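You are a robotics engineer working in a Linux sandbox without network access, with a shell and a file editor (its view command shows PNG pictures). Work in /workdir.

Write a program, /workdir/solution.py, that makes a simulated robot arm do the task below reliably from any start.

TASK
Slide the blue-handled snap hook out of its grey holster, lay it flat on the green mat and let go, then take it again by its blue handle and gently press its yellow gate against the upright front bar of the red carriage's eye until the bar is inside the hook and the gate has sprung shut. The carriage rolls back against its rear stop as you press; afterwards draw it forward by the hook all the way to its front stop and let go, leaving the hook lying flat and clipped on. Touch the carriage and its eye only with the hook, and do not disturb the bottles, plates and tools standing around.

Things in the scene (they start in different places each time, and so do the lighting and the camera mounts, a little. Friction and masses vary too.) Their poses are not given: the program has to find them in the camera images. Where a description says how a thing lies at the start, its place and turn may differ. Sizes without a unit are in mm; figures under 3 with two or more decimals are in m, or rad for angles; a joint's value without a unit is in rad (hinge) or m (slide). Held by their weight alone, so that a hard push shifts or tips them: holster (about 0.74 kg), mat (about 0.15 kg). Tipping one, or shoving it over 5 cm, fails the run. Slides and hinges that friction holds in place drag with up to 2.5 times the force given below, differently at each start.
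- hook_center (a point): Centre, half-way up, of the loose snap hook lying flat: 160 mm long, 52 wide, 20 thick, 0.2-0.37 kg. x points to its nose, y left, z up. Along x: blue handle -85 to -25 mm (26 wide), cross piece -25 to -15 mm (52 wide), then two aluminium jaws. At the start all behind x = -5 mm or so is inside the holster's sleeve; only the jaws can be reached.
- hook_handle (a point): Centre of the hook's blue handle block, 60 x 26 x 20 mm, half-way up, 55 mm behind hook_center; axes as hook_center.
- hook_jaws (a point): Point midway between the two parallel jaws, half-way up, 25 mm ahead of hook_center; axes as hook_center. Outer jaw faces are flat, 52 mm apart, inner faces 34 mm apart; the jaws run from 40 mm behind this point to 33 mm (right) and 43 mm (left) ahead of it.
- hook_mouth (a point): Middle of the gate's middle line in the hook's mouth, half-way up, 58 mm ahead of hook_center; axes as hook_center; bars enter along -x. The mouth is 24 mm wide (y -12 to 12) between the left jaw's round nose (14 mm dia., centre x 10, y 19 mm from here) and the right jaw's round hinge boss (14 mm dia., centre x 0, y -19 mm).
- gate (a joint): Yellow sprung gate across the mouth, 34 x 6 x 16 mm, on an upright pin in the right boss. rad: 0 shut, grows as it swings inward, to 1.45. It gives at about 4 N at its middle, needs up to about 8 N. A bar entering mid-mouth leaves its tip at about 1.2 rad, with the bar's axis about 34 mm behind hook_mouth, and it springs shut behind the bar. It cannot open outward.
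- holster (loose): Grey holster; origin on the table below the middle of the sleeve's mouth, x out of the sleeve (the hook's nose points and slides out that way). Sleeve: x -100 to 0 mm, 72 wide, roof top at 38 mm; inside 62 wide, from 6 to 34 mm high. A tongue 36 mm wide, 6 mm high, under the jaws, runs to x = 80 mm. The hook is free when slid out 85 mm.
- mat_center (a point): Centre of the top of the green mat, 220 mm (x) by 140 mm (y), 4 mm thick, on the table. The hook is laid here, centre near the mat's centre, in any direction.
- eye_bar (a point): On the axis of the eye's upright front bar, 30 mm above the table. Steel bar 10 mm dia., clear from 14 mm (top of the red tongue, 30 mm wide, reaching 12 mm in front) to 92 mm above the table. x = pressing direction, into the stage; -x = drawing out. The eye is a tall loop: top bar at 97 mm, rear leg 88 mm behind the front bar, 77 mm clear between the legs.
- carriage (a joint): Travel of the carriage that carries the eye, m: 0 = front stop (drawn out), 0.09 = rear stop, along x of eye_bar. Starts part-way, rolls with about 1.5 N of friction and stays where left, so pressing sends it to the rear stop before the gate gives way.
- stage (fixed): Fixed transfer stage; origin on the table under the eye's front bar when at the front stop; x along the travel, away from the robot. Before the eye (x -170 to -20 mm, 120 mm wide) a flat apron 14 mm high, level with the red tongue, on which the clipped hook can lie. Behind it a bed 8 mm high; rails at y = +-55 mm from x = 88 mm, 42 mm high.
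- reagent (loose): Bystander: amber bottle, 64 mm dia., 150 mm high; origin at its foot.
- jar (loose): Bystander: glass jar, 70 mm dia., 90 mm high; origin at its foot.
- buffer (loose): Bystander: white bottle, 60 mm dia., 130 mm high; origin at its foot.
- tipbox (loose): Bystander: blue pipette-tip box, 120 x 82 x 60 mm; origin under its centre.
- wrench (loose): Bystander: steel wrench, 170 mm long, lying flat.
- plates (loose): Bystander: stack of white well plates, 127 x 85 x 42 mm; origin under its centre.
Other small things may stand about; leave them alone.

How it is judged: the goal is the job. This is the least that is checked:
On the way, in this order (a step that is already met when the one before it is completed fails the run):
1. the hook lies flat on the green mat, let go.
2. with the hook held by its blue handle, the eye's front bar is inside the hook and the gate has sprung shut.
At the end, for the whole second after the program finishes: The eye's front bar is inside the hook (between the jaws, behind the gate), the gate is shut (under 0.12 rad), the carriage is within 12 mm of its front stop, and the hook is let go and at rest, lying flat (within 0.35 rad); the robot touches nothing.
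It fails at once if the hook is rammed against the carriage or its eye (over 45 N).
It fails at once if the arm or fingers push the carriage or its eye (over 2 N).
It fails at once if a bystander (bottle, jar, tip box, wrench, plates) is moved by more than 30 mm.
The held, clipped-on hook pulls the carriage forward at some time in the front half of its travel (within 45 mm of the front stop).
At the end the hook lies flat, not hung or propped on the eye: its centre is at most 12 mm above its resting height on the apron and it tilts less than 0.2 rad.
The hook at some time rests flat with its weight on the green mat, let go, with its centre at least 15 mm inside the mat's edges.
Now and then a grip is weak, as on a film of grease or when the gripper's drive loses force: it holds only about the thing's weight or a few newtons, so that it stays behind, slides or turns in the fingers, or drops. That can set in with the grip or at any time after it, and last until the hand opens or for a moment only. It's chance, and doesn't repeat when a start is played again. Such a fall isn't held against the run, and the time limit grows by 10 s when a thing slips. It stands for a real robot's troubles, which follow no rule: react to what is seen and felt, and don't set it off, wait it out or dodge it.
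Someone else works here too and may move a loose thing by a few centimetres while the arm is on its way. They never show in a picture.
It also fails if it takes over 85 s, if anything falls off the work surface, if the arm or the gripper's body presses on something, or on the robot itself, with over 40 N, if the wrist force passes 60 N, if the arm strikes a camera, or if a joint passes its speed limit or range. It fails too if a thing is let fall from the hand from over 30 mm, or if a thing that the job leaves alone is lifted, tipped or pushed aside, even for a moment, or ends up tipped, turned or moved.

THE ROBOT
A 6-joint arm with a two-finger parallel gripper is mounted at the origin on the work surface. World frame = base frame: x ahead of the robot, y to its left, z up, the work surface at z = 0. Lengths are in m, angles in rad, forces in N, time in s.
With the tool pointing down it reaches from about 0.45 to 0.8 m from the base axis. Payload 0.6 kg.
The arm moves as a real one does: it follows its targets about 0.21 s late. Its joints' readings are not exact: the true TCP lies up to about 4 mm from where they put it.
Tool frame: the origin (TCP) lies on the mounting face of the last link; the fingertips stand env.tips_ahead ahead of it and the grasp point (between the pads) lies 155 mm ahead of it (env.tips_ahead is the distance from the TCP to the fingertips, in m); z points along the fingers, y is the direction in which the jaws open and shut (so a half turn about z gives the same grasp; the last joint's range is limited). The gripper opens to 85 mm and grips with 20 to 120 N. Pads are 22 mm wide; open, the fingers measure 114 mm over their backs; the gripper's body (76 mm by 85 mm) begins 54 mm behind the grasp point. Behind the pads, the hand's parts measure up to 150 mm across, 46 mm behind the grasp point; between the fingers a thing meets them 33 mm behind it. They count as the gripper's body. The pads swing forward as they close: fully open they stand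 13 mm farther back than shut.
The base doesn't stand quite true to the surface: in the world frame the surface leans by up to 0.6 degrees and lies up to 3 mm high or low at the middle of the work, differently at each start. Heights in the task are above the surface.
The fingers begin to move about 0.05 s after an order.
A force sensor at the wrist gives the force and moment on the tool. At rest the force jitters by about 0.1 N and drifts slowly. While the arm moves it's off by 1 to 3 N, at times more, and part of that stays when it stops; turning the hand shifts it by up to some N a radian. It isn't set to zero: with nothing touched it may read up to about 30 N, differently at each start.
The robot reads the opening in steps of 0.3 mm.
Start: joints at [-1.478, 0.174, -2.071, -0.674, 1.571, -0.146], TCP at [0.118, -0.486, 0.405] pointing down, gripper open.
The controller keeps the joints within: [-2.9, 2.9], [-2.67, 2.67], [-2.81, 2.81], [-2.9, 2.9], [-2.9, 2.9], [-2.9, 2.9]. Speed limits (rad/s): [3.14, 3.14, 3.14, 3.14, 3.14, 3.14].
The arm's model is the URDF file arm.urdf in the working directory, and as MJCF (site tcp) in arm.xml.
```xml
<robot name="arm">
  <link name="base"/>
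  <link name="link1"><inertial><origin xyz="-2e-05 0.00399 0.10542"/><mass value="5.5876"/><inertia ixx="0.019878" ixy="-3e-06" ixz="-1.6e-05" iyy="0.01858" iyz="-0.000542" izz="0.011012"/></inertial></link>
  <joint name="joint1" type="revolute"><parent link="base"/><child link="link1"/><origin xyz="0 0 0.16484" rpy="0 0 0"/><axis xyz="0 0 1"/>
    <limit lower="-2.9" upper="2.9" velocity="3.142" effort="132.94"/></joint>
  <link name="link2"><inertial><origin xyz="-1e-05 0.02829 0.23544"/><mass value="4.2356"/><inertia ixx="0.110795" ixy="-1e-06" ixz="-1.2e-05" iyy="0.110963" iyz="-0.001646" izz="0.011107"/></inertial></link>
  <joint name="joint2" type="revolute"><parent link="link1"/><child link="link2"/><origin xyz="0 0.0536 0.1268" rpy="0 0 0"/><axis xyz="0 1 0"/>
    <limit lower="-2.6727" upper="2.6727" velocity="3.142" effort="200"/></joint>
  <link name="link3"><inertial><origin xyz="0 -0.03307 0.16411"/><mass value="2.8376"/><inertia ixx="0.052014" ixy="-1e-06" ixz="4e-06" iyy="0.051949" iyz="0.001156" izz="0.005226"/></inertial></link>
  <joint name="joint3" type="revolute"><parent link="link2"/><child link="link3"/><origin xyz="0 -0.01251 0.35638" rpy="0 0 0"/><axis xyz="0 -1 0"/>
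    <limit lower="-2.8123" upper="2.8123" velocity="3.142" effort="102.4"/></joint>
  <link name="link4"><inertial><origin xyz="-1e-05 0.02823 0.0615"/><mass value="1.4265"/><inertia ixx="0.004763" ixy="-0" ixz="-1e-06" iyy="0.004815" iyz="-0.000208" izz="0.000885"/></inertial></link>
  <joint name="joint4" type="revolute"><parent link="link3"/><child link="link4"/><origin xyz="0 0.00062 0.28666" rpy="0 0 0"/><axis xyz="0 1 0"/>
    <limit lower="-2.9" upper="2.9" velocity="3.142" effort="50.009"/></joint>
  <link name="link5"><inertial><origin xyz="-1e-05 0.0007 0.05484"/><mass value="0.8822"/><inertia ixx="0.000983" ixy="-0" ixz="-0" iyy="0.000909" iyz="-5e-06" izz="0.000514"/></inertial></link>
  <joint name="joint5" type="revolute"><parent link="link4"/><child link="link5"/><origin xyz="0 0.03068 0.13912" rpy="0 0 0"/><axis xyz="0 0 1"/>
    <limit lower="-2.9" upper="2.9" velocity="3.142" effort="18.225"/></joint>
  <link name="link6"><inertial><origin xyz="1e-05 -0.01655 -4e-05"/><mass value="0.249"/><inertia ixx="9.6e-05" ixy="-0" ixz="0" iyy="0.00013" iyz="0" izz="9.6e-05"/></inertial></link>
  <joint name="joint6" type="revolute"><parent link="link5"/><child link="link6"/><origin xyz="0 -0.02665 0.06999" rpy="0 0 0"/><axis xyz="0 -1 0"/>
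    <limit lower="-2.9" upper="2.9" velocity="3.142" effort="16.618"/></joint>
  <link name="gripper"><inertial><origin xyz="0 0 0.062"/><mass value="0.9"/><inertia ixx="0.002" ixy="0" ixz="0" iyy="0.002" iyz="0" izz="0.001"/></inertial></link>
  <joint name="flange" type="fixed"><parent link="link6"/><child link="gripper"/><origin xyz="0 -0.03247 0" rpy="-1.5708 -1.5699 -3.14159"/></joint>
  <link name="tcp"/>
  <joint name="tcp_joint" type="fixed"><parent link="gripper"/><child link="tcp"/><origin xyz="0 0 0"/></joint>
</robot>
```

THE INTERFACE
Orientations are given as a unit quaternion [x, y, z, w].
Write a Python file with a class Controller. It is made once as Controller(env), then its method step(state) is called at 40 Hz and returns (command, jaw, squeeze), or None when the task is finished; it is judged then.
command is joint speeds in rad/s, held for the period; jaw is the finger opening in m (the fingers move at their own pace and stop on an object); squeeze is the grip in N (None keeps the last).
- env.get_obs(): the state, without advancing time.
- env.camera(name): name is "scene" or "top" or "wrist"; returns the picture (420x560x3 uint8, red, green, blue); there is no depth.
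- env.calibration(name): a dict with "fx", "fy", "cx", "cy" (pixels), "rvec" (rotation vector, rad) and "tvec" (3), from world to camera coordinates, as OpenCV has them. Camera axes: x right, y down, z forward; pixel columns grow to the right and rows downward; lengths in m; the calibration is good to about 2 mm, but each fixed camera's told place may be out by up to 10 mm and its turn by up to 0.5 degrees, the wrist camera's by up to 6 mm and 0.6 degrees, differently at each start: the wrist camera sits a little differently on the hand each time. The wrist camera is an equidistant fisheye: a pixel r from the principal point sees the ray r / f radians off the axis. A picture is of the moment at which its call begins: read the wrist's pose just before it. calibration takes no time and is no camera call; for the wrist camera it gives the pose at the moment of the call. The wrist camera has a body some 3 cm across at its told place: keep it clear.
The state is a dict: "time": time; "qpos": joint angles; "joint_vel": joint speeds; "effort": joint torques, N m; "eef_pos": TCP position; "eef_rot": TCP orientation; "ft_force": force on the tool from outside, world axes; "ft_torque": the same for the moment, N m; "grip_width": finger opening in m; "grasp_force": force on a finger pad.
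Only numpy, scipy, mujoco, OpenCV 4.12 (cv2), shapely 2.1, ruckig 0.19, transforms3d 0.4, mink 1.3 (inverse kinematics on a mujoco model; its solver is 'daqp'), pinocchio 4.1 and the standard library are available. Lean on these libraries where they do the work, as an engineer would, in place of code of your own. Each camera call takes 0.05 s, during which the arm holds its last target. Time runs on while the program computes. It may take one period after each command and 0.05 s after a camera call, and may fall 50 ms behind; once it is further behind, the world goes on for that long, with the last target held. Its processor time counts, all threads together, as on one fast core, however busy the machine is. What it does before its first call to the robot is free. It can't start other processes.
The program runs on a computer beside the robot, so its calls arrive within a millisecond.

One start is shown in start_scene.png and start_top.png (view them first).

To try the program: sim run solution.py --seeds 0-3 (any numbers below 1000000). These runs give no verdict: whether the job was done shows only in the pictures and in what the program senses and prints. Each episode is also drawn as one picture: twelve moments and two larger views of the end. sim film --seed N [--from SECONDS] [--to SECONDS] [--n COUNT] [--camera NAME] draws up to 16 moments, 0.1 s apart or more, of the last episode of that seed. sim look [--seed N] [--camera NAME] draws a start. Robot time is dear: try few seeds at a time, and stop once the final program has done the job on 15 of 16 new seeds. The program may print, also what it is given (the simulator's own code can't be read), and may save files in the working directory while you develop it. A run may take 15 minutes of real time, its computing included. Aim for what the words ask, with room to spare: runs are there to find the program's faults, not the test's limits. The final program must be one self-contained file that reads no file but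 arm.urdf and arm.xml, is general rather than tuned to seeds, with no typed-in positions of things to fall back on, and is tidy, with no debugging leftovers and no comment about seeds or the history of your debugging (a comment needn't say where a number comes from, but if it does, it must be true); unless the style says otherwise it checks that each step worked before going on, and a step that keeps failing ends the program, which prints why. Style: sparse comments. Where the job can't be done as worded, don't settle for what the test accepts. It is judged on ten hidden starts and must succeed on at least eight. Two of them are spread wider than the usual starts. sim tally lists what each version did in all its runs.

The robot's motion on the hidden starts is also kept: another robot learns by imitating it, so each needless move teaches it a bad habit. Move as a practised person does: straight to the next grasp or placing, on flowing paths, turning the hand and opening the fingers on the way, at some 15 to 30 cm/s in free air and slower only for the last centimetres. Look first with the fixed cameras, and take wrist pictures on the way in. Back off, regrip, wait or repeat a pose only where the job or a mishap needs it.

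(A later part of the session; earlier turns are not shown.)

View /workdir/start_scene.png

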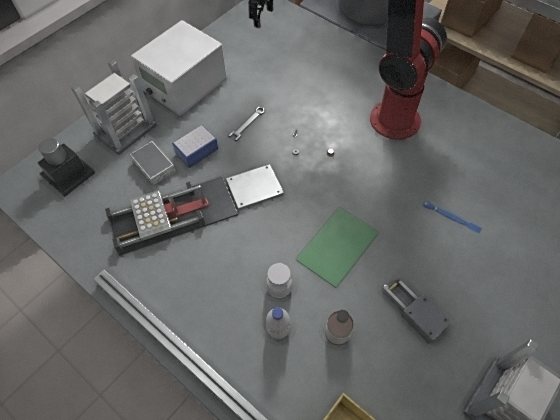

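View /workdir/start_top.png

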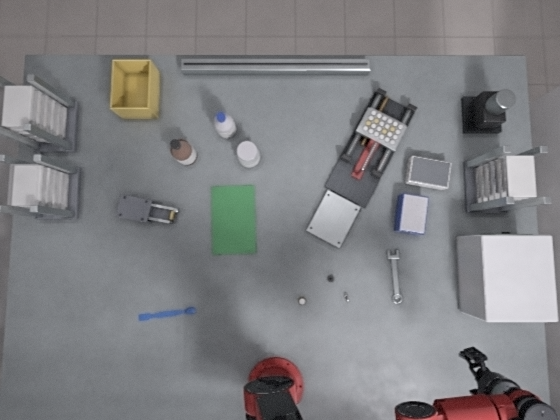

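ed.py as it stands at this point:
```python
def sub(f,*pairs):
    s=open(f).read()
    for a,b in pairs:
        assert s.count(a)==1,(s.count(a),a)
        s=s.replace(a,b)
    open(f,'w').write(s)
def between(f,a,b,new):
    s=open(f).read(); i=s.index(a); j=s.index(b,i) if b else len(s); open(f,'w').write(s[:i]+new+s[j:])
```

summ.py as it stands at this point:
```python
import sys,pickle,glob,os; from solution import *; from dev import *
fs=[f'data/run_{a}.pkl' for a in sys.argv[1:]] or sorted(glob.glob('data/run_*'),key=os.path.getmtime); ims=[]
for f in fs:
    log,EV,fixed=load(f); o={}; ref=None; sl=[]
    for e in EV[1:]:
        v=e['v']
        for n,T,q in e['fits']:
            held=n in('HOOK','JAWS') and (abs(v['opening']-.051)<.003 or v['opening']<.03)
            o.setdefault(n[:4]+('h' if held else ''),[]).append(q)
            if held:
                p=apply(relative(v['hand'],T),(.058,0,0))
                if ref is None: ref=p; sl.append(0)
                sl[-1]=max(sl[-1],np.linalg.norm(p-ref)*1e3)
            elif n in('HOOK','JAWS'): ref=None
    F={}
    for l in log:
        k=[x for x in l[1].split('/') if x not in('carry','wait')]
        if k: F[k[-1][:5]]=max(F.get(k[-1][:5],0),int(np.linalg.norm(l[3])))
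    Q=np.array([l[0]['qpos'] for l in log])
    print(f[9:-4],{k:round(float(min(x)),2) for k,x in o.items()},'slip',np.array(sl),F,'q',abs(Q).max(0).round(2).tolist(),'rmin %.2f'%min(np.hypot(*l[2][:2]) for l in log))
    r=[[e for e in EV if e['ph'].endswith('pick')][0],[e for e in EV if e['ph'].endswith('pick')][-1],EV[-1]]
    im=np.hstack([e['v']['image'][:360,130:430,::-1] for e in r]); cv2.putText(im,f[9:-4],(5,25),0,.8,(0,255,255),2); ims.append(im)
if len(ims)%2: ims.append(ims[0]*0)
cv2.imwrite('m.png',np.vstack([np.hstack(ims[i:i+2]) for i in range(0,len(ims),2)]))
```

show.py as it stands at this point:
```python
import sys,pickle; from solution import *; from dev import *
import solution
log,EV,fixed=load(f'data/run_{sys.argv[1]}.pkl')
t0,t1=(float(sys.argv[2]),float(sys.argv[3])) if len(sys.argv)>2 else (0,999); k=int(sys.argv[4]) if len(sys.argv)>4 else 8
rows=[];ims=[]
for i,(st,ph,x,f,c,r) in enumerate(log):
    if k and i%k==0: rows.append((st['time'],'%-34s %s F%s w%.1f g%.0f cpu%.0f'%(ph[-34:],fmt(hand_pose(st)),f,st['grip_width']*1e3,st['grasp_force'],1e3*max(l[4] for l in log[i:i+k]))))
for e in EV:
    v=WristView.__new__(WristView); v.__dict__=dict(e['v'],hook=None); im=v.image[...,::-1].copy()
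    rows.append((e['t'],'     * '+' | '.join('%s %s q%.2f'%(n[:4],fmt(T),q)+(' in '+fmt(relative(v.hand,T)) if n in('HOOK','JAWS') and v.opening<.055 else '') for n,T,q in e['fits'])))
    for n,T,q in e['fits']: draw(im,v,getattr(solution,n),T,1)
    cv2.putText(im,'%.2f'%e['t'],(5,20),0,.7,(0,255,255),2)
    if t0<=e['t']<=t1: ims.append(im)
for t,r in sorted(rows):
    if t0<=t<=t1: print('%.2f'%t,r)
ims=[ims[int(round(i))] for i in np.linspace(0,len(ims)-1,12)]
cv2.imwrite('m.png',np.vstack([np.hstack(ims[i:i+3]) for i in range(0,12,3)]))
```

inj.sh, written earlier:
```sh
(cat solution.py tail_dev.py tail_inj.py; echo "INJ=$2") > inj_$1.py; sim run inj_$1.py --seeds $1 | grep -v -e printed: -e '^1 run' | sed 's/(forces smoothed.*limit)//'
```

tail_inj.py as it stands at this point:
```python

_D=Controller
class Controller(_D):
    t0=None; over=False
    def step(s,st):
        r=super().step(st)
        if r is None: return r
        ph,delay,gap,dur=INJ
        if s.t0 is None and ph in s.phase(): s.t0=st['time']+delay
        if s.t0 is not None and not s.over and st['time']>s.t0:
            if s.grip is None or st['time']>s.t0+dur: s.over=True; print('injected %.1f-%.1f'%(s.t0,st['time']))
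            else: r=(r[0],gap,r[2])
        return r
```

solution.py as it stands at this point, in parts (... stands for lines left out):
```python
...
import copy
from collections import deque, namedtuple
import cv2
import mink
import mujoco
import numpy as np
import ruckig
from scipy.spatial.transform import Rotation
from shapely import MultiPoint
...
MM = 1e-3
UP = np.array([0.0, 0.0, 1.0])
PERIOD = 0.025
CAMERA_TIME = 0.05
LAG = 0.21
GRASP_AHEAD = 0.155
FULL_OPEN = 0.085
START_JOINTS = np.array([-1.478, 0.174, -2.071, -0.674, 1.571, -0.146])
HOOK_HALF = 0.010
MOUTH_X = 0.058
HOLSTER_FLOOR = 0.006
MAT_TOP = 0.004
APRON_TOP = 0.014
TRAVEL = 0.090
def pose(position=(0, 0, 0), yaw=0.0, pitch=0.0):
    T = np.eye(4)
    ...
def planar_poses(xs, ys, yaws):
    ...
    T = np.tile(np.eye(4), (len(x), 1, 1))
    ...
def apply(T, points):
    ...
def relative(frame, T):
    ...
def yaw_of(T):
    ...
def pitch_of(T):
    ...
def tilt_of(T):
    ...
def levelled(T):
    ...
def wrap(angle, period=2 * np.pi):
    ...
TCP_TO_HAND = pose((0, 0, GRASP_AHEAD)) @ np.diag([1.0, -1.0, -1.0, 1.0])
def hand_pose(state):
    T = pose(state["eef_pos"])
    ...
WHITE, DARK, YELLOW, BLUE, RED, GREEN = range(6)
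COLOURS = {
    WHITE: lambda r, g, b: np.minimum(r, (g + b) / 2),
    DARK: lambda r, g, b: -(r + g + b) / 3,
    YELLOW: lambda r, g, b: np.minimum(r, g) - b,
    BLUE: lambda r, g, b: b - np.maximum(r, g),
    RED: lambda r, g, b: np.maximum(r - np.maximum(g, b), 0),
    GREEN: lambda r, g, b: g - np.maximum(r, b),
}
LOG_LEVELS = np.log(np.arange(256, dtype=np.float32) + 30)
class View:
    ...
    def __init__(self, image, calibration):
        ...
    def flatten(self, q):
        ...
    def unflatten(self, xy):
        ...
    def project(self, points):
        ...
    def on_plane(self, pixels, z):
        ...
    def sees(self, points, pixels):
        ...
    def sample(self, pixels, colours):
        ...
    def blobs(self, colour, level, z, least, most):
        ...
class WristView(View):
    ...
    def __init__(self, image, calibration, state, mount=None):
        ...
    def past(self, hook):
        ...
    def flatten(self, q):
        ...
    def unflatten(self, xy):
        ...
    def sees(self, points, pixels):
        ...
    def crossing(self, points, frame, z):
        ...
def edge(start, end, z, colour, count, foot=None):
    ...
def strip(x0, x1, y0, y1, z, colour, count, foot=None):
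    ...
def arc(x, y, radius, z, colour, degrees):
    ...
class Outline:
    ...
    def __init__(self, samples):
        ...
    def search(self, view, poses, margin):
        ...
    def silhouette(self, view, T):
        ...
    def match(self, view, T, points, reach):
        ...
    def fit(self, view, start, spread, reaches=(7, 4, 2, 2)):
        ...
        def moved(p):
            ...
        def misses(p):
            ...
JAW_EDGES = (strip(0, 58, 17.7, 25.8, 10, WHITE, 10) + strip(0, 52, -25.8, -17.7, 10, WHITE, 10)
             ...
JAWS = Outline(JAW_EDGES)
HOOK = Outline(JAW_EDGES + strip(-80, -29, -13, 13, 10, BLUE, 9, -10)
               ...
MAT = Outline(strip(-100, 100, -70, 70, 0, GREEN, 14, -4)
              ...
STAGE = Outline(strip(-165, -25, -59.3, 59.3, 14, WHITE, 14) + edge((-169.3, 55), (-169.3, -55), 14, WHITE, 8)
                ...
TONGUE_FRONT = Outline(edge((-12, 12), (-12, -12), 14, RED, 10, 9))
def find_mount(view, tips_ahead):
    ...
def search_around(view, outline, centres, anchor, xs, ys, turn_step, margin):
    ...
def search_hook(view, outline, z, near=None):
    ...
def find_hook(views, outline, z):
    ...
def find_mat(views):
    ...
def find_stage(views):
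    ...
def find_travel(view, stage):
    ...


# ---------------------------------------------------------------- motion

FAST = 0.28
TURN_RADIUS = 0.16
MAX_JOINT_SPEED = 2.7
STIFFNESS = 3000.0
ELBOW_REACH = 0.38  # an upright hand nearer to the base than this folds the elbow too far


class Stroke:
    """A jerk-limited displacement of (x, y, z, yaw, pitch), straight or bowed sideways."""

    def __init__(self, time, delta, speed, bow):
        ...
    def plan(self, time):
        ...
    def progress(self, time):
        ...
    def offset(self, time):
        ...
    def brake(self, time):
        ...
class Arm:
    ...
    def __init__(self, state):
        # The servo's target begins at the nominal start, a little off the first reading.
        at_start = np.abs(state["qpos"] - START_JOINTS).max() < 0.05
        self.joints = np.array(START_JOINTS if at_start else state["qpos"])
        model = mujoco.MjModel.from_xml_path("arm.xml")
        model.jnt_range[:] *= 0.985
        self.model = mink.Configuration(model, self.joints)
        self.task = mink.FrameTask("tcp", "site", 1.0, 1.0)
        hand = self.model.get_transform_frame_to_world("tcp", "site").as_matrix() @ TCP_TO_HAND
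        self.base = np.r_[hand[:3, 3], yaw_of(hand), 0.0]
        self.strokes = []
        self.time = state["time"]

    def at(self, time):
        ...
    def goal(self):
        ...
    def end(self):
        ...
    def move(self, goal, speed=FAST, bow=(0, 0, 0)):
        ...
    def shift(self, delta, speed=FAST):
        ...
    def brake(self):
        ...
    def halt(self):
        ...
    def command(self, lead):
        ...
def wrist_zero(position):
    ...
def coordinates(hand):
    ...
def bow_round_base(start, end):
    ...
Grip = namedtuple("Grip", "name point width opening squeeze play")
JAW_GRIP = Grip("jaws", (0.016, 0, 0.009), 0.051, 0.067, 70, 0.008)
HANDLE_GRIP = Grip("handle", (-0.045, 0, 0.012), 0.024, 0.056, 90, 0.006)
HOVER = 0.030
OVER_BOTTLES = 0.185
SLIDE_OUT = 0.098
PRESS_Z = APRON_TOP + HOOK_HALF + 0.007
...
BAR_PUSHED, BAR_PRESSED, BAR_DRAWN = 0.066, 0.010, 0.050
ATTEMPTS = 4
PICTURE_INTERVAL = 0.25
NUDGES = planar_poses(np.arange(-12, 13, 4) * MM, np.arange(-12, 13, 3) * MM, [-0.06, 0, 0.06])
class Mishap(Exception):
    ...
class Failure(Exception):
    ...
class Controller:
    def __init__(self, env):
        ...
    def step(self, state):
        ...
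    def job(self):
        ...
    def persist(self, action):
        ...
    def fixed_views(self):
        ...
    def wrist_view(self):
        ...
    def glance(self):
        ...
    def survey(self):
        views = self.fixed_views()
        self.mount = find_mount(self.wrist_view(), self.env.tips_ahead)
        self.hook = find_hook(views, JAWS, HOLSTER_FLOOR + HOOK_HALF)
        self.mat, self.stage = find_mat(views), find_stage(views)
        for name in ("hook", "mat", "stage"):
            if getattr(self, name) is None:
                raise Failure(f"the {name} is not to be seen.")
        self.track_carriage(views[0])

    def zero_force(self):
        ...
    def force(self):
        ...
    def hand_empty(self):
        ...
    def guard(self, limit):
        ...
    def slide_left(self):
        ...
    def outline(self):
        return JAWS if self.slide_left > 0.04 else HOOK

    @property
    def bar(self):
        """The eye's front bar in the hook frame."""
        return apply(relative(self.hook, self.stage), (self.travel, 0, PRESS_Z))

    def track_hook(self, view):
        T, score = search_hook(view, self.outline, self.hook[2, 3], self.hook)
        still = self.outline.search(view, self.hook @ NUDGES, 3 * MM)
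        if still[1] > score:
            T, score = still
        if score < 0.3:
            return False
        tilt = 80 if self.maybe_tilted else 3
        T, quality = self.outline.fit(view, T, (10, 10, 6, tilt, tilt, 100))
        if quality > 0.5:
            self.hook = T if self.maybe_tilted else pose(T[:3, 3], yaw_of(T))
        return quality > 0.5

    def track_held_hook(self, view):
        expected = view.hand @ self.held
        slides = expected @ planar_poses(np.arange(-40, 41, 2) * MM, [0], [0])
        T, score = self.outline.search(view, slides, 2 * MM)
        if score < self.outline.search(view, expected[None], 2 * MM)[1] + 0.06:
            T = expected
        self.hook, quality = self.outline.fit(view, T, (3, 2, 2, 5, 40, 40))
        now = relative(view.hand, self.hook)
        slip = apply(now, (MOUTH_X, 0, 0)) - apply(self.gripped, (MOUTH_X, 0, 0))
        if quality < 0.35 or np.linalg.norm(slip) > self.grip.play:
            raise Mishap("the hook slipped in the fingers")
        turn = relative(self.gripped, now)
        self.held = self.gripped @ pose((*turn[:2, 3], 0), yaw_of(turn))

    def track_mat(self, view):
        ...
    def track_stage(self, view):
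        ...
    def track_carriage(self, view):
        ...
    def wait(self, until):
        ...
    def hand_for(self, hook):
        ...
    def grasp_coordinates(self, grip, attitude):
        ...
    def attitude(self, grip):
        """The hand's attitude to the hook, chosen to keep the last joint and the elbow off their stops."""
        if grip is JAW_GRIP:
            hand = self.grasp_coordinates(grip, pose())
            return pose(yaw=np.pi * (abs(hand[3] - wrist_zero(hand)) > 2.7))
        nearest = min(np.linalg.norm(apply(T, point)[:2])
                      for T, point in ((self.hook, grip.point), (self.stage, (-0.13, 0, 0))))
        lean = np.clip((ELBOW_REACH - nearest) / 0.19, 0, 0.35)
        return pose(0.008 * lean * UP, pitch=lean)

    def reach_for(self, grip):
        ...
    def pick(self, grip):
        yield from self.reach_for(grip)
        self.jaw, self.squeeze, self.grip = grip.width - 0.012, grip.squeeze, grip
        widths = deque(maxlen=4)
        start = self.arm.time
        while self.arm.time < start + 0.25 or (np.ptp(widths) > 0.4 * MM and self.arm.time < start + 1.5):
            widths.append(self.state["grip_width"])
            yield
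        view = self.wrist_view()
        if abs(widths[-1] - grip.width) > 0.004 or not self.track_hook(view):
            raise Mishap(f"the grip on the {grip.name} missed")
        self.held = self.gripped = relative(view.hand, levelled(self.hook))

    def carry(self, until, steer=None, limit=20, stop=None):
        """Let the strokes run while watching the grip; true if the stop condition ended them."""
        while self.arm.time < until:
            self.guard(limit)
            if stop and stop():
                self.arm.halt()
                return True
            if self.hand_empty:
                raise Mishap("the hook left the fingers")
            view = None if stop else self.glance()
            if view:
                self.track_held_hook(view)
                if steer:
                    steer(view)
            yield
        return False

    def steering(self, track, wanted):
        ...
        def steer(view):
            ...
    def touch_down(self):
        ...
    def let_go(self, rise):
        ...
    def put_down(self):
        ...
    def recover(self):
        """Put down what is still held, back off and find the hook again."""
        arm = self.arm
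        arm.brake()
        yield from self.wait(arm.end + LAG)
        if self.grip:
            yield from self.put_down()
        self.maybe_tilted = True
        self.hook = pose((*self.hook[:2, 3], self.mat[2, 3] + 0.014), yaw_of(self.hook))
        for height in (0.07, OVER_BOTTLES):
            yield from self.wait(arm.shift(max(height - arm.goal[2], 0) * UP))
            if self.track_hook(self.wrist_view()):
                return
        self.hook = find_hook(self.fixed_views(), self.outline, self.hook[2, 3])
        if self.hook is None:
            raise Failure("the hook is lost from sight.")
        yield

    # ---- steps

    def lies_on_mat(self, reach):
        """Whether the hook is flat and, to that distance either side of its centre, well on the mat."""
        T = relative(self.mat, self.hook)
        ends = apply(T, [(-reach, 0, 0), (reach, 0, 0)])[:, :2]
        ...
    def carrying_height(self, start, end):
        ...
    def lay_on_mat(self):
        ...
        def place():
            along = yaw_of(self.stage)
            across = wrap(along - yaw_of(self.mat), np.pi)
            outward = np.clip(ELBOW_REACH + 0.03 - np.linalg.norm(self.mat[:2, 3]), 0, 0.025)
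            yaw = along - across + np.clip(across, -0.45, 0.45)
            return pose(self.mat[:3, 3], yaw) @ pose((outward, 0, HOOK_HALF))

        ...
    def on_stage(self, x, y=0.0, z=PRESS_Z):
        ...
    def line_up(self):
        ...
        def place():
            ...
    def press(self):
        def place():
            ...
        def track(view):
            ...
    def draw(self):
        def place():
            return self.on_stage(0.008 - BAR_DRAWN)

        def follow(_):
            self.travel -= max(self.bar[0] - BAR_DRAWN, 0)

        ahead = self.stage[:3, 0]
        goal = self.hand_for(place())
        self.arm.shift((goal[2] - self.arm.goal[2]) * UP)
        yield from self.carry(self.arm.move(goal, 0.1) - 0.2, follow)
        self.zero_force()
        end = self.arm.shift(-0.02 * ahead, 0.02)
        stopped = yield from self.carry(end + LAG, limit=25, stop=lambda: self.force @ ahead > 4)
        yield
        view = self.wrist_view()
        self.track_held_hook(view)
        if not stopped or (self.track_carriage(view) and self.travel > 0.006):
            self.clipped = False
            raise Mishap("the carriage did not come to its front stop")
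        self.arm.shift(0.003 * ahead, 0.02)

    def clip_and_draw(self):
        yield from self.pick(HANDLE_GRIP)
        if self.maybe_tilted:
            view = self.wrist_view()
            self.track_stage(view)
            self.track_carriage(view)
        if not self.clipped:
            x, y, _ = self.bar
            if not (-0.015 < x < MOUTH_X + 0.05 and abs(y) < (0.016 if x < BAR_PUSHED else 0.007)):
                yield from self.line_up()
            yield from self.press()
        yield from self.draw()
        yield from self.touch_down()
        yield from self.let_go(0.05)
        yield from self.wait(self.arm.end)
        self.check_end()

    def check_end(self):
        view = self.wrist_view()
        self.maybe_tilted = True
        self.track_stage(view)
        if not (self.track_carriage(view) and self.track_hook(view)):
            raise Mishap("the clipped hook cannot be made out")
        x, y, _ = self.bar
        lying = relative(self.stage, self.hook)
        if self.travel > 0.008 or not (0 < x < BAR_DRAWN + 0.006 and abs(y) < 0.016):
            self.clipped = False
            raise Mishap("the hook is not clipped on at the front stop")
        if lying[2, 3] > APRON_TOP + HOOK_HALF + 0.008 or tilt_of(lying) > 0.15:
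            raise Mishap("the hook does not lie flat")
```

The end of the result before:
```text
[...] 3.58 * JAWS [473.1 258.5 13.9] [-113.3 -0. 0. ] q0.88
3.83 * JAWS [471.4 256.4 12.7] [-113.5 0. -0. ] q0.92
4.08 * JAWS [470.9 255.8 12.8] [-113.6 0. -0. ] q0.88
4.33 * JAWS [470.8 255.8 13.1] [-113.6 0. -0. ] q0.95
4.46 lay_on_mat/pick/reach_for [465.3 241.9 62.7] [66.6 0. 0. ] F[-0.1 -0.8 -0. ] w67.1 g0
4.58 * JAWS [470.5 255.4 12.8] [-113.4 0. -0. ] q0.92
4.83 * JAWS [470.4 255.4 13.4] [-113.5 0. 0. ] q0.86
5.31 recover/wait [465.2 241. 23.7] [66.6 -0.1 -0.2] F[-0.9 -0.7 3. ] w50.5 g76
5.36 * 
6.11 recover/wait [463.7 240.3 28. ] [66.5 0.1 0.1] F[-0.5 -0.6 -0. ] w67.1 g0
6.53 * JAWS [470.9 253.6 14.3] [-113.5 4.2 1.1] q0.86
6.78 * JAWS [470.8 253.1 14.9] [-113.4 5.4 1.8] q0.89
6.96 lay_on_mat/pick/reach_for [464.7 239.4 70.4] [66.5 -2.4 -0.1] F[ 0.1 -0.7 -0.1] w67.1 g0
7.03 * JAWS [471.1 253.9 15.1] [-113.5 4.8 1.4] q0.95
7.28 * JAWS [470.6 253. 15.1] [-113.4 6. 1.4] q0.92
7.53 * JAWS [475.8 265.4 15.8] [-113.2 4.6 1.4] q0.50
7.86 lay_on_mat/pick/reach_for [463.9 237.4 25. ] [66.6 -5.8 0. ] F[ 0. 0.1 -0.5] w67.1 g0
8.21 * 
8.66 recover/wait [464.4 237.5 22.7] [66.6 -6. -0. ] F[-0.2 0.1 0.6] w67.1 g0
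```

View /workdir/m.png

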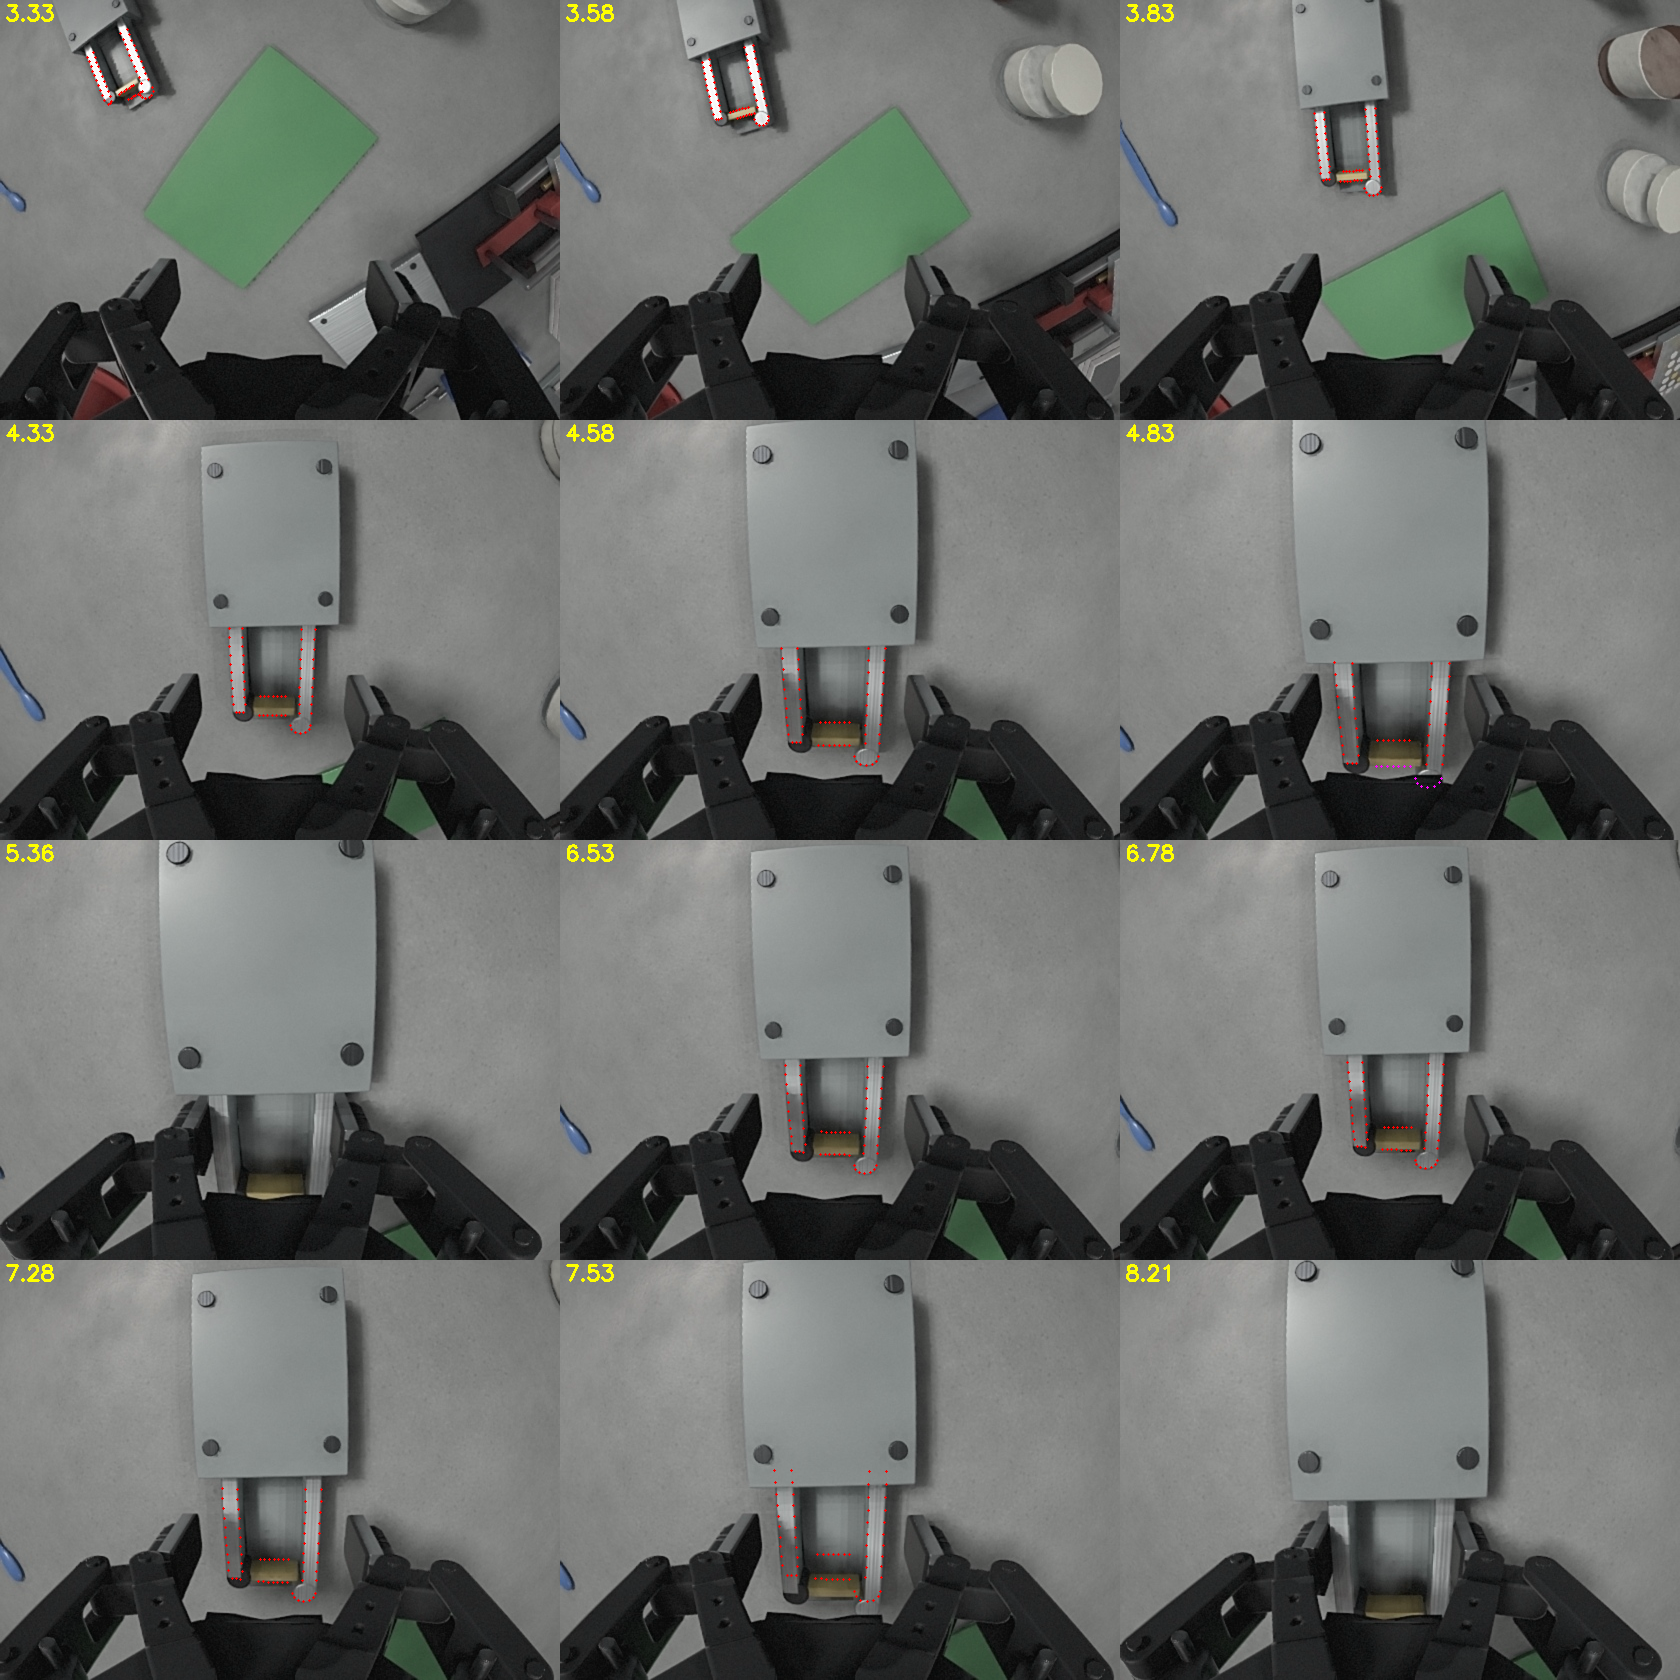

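```bash
cd /workdir; python3 - <<'E'
from ed import *
between('part2.py','    def track_hook','    def track_held_hook','''    def sleeve_hides_hook(self, view):
        """True for the half-turned grip, which has the camera over the sleeve."""
        return relative(view.hand, self.hook)[0, 0] < 0 and self.slide_left > 0.02

    def track_hook(self, view):
        outline = self.outline
        free = self.maybe_tilted and outline is HOOK
        spread = (10, 10, 6, 40, 80, 100) if free else (10, 10, 6, 3, 3, 100)
        fits = [outline.fit(view, self.hook, spread)]
        if fits[0][1] < 0.75:
            starts = (search_hook(view, outline, self.hook[2, 3], self.hook),
                      outline.search(view, self.hook @ NUDGES, 3 * MM))
            fits += [outline.fit(view, T, spread) for T, score in starts if score > 0.25]
        T, quality = max(fits, key=lambda f: f[1])
        if quality > 0.55:
            self.hook = T if free else pose(T[:3, 3], yaw_of(T))
        return quality > 0.55

''')
sub('part2.py',('''        expected = view.hand @ self.held
''','''        self.hook = expected = view.hand @ self.held
        if self.sleeve_hides_hook(view):
            return
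'''),("or not self.track_hook(view):\n            raise Mishap(f","or not (self.sleeve_hides_hook(view) or self.track_hook(view)):\n            raise Mishap(f"),
("wrist_zero(hand)) > 2.7)","wrist_zero(hand)) > WRIST_TURN)"),("STIFFNESS = ","WRIST_TURN = 2.76\nSTIFFNESS = "),
('"site", 1.0, 1.0)','"site", 20.0, 1.0)'),
('''            return pose(self.mat[:3, 3], yaw)''','''            if self.held[0, 0] < 0:
                zero = wrist_zero(self.mat[:3, 3])
                side = np.sign(arm.goal[3] - wrist_zero(arm.goal))
                yaw = zero - side * max(side * (zero - yaw), np.pi - WRIST_TURN + 0.05)
            return pose(self.mat[:3, 3], yaw)'''),
('''            if self.hand_empty:
                raise Mishap("the hook left the fingers")
''','''            if self.hand_empty or self.state["grasp_force"] < self.grip.squeeze / 3:
                raise Mishap("the grip gave way")
'''),
('''        yield from self.pick(HANDLE_GRIP)
''','''        if self.clipped and self.finished():
            return
        yield from self.pick(HANDLE_GRIP)
'''))
between('part2.py','        self.check_end()',None,'''        self.maybe_tilted = True
        if not self.finished():
            raise Mishap("the hook does not lie flat and clipped on at the front stop")

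    def finished(self):
        view = self.wrist_view()
        if not self.track_hook(view):
            return False
        self.track_stage(view)
        if not self.track_carriage(view):
            return False
        x, y, _ = self.bar
        self.clipped = -0.02 < x < MOUTH_X and abs(y) < 0.02
        lying = relative(self.stage, self.hook)
        flat = lying[2, 3] < APRON_TOP + HOOK_HALF + 0.007 and tilt_of(lying) < 0.12
        return self.clipped and flat and self.travel < 0.004
''')
sub('part2.py',("self.travel > 0.006)","self.travel > 0.004)"))
sub('tail_inj.py',("        r=super().step(st)","        if s.t0 is not None and s.t0<st['time']<s.t0+INJ[3]+.4 and s.grip: st=dict(st,grasp_force=80.)\n        r=super().step(st)"))
E
cat part1.py part2.py > solution.py; mv data/run_* old/
sh inj.sh 12 "('line_up',1.9,.029,.35)"; sh inj.sh 16 "('line_up',1.55,.029,.35)"; sh inj.sh 13 "('press',2.1,.0265,9)"; sh inj.sh 15 "('/draw',.9,.0268,9)"
(cat solution.py tail_dev.py) | sed 's/wrist_zero(hand)) > WRIST_TURN)/wrist_zero(hand)) > 1.0)/; s/        self.track_carriage(views\[0\])/&; self.hook=self.hook@pose((.02,.03,0),.15)/' > inj_f.py; sim run inj_f.py --seeds 17;  python3 summ.py
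```

```text
seed 12: ran (27.94 s, 0.34 s of it while the program computed)
  peaks : {'wrist_N': 23.86, 'joint_speed': 0.68}
    13.1 s: the hook slipped in the fingers
    injected 12.7-13.1
    16.1 s: the grip gave way
    Done: hook clipped on, carriage 1 mm from its front stop.
    data/run_238.pkl
seed 12 drawn, picture: /workdir/pics/film_31_12.png
seed 16: ran (21.74 s, 0.22 s of it while the program computed)
  peaks : {'wrist_N': 54.4, 'joint_speed': 0.63}; upsets: ['mat was moved 20 mm at 2.8 s']
    12.3 s: the hook slipped in the fingers
    injected 12.0-12.4
    15.1 s: the hand met something unexpected
    17.3 s: the hand met something unexpected
    19.5 s: the hand met something unexpected
    Stopped: clip_and_draw failed 4 times.
    data/run_629.pkl
seed 16 drawn, picture: /workdir/pics/film_32_16.png
seed 13: ran (24.11 s, 0.26 s of it while the program computed)
  peaks : {'wrist_N': 15.55, 'joint_speed': 0.73}; upsets: ['mat was moved 32 mm at 2.7 s']
    13.6 s: the hook slipped in the fingers
    injected 14.2-14.7
    Done: hook clipped on, carriage 1 mm from its front stop.
    data/run_460.pkl
seed 13 drawn, picture: /workdir/pics/film_33_13.png
seed 15: ran (24.5 s, 0.2 s of it while the program computed)
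  peaks : {'wrist_N': 24.98, 'joint_speed': 0.7}
    16.2 s: the hook slipped in the fingers
    injected 15.8-17.2
    Done: hook clipped on, carriage 0 mm from its front stop.
    data/run_98.pkl
seed 15 drawn, picture: /workdir/pics/film_34_15.png
seed 17: ran (21.72 s, 0.19 s of it while the program computed)
  peaks (forces smoothed over 0.04 s; joint_speed as a share of its limit): {'wrist_N': 15.11, 'joint_speed': 0.67}
  printed:
    Done: hook clipped on, carriage 1 mm from its front stop.
    data/run_976.pkl
seed 17 drawn, picture: /workdir/pics/film_35_17.png
1 run
238 {'STAG': 0.79, 'JAWS': 0.78, 'JAWSh': 0.78, 'MAT': 0.42, 'HOOKh': 0.22, 'HOOK': 0.16, 'TONG': 0.9} slip [ 1.3 38.4  0.   1.2] {'': 6, 'reach': 3, 'pick': 6, 'lay_o': 6, 'touch': 8, 'let_g': 24, 'line_': 7, 'press': 7, 'recov': 22, 'put_d': 2, 'draw': 5, 'clip_': 6} q [1.48, 0.93, 2.61, 1.83, 1.57, 2.48] rmin 0.40
629 {'STAG': 0.92, 'JAWS': 0.6, 'JAWSh': 0.88, 'MAT': 0.88, 'HOOKh': 0.27, 'HOOK': 0.2} slip [1.8 1.7] {'': 0, 'reach': 8, 'pick': 4, 'lay_o': 6, 'touch': 2, 'let_g': 11, 'line_': 7, 'recov': 59} q [1.48, 0.91, 2.54, 1.86, 1.58, 2.19] rmin 0.41
460 {'STAG': 0.88, 'JAWS': 0.83, 'JAWSh': 0.86, 'MAT': 0.0, 'HOOKh': 0.66, 'HOOK': 0.52, 'TONG': 0.8} slip [1.7 6.3 1.3] {'': 6, 'reach': 2, 'pick': 4, 'lay_o': 4, 'touch': 7, 'let_g': 18, 'line_': 6, 'press': 9, 'recov': 4, 'put_d': 4, 'draw': 5, 'clip_': 6} q [1.48, 0.99, 2.32, 1.56, 1.58, 2.33] rmin 0.43
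98 {'STAG': 0.81, 'JAWS': 0.83, 'JAWSh': 0.76, 'MAT': 0.0, 'HOOKh': 0.7, 'HOOK': 0.72, 'TONG': 1.0} slip [ 3.5 23.6  0.3] {'': 7, 'reach': 3, 'pick': 5, 'lay_o': 5, 'touch': 7, 'let_g': 31, 'line_': 7, 'press': 8, 'draw': 5, 'recov': 1, 'put_d': 1, 'clip_': 7} q [1.48, 1.0, 2.49, 1.82, 1.57, 2.08] rmin 0.43
976 {'STAG': 0.95, 'JAWS': 0.2, 'MAT': 0.0, 'HOOKh': 0.58, 'HOOK': 0.81, 'TONG': 0.8} slip [0.8 3.7] {'': 7, 'reach': 4, 'pick': 5, 'lay_o': 7, 'touch': 9, 'let_g': 14, 'line_': 7, 'press': 6, 'draw': 7, 'clip_': 7} q [1.48, 0.89, 2.52, 1.82, 1.58, 2.73] rmin 0.42
```

```bash
cd /workdir; f(){ python3 show.py $@ 2>/dev/null | sed 's/clip_and_draw.//; s/  */ /g; s/ cpu.*//' | cut -c1-160; echo; }; f 238 15.6 16.4 4; f 460 12.5 14.2 8;  f 629 11.9 17.5 14
```

View /workdir/m.png

```text
15.64 pick [ 422. -139.5 33.9] [-24.2 -0. -0. ] F[-0.1 0.2 0. ] w42.8 g0
15.74 pick [ 422. -139.6 33.7] [-24.2 -0. -0. ] F[-0.1 0.1 0. ] w27.6 g0
15.84 pick [ 422.4 -139.8 34.1] [-24.2 -0.1 -0. ] F[-0.9 0.5 3.9] w24.1 g90
15.94 * HOOK [ 463.4 -158.1 21.3] [-24.4 0.2 2. ] q0.83 in [ 44.8 0.1 -12.8] [-0.1 0.3 2. ]
15.99 * STAG [ 503.7 -192.1 -1.4] [-31.2 -0. 0. ] q0.92 | STAG [ 503.7 -192.1 -1.4] [-31.2 -0. 0. ] q0.92
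16.04 line_up/carry [ 422.3 -139.7 33.7] [-24.2 -0.1 -0. ] F[-0.7 0.5 3.7] w25.2 g36
16.14 recover/wait [ 422.3 -139.7 33.6] [-24.2 -0.1 -0. ] F[ 0.3 -0.3 1.3] w25.5 g16
16.24 recover/wait [ 422.3 -139.6 33.5] [-24.2 -0.1 -0. ] F[ 0.4 -0.2 1.8] w25.5 g15
16.34 recover/put_down [ 422. -139.5 33.4] [-24.2 -0. 0. ] F[ 0.8 -0.1 1.1] w25.5 g15

12.56 press/carry [ 482.8 -205. 43.1] [-22. -0. -0.] F[-0.5 -0. -3.1] w24.1 g88
12.61 * HOOK [ 524.4 -221.6 29.6] [-22.1 0.9 -0.1] q0.85 in [ 44.8 0.3 -13.5] [-0.1 1. -0. ] | STAG [ 590.2 -250.6 -3.9] [-21.9 -0. -0. ] q0.88 | STAG [ 590.2 -
12.81 press/carry [ 499.9 -215. 39.8] [-21.9 -0.1 -0. ] F[-0.5 0.4 -2.9] w24.1 g88
12.86 * HOOK [ 541.2 -231.4 26.2] [-21.9 0.4 -0. ] q0.81 in [ 44.5 0.2 -13.6] [-0. 0.5 -0. ] | STAG [ 590.1 -250.6 -3.3] [-21.9 -0. -0. ] q0.91 | STAG [ 590.1 -
13.06 press/carry [ 519.4 -220.5 39.8] [-21.7 -0.1 -0. ] F[-1.2 0.4 -1.8] w24.1 g88
13.11 * HOOK [ 561.1 -236.9 26.4] [-22. 0.4 -0. ] q0.75 in [ 44.8 0.3 -13.4] [-0.2 0.5 -0. ] | STAG [ 590.4 -250.6 -3. ] [-21.8 0. -0. ] q0.89 | STAG [ 590.4 -2
13.31 press/carry [ 536.9 -227.1 38.5] [-21.7 0.2 0. ] F[-2.9 1.4 -2.8] w24.1 g88
13.36 * HOOK [ 578.5 -243.6 25.3] [-21.8 1. -0. ] q0.74 in [ 44.8 0.1 -13.1] [-0.1 0.8 -0. ]
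13.56 recover/wait [ 555.7 -234.6 39. ] [-21.7 0.1 0. ] F[-2.9 1.4 -2. ] w23.8 g89
13.61 * HOOK [ 595.9 -250.7 22.9] [-21.8 3.3 -0. ] q0.73 in [ 43.3 -0. -16.1] [-0.1 3.3 -0. ]
13.81 recover/wait [ 569.1 -240. 39.4] [-21.7 -0. 0. ] F[-1.8 1.6 -2.8] w23.8 g89
14.01 recover/put_down [ 571.7 -241.2 39.6] [-21.7 -0. 0. ] F[-2.9 1.6 -3.3] w23.8 g89

12.04 * HOOK [499.7 -53.7 35.5] [-2.2 1.2 -0. ] q0.88 in [ 44.5 -0.1 -14.1] [-0.1 1. -0. ]
12.07 line_up/carry [461.2 -67.6 50. ] [-2.1 0.2 0. ] F[-1. 0.6 -3.4] w24.1 g80
12.29 * HOOK [ 518.2 -106. 36.9] [-1.5 -0.9 -0.1] q0.27 in [ 42.7 -0.7 -14.5] [ 0.7 -0.8 -0. ]
12.47 recover/wait [ 490. -145.1 51.3] [-2.4 -0.1 -0.1] F[-2. -2.3 -0.2] w29.1 g80
12.82 recover/put_down/let_go [ 495.9 -158.8 51.2] [-2.2 -0.1 -0. ] F[-0.5 -0.2 -0.3] w29.1 g0
13.17 recover/wait [ 496.4 -159.7 51.3] [-2.2 -0.1 -0. ] F[-0.6 -0.1 -0.1] w56.1 g0
13.52 recover/wait [ 497.2 -160.3 64.9] [-2.3 -0.2 -0.1] F[-0.5 -0.4 -0.1] w56.1 g0
13.59 * HOOK [ 514.6 -106.3 20.9] [-0.8 -1.1 0.7] q0.20 | HOOK [524.6 -81. 12. ] [-0.4 2.8 -1.6] q0.82
13.84 * HOOK [524.5 -79.2 8.8] [-1.3 1.5 -0.3] q0.84
13.97 pick/reach_for [ 494.6 -154. 69.6] [-2.2 -0.1 0. ] F[-0.5 -1.5 -0.4] w56.1 g0
14.09 * HOOK [524.3 -79.2 8.4] [-1.5 0.8 -0.1] q0.88
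14.34 * HOOK [524. -79.5 9.1] [-2.2 0.1 0.4] q0.77
14.42 pick/reach_for [483.2 -90.8 67.8] [-1.6 -0.2 -0. ] F[-0.3 1. 0.2] w56.1 g0
14.59 * HOOK [524. -80.2 9.4] [-1.6 0.2 -0.9] q0.88
14.84 * HOOK [523.6 -80.1 8.9] [-1.6 0.3 -0.8] q0.90
14.87 pick/reach_for [478.7 -78.9 38.8] [-1.9 0.1 0. ] F[0.1 0.1 0.3] w56.1 g0
15.22 recover/wait [479.4 -79.3 28.8] [-1.8 -0.4 -0.4] F[-27.5 12. 43. ] w56.1 g21
15.57 recover/wait [479.1 -79. 29.4] [-1.6 -0. -0.1] F[-3.4 1.5 5. ] w56.1 g1
15.92 recover/wait [480. -79.3 57.7] [-1.6 -0.1 -0.1] F[0.3 0.5 0.4] w56.1 g0
16.04 * HOOK [524.1 -80.2 9.6] [-1.6 0.4 -0.6] q0.92
16.29 * HOOK [523.9 -80.3 9.4] [-1.6 0.3 -1. ] q0.89
16.37 pick/reach_for [479. -79. 69.5] [-1.6 0. -0. ] F[ 0.2 0.1 -0.1] w56.1 g0
16.54 * HOOK [524. -80.3 9.5] [-1.6 0.2 -1.5] q0.92
16.79 * HOOK [524. -80.3 9.4] [-1.6 0.4 -2. ] q0.86
16.82 pick/reach_for [478.6 -79.1 55.3] [-1.6 0.1 0. ] F[-0.4 -0. 0.6] w56.1 g0
17.04 * HOOK [523.7 -80.2 9. ] [-1.5 0.2 -1.4] q0.89
17.22 pick/reach_for [479.2 -79.4 30.5] [-1.6 -0. -0. ] F[-0.3 0. 0.8] w56.1 g0
```

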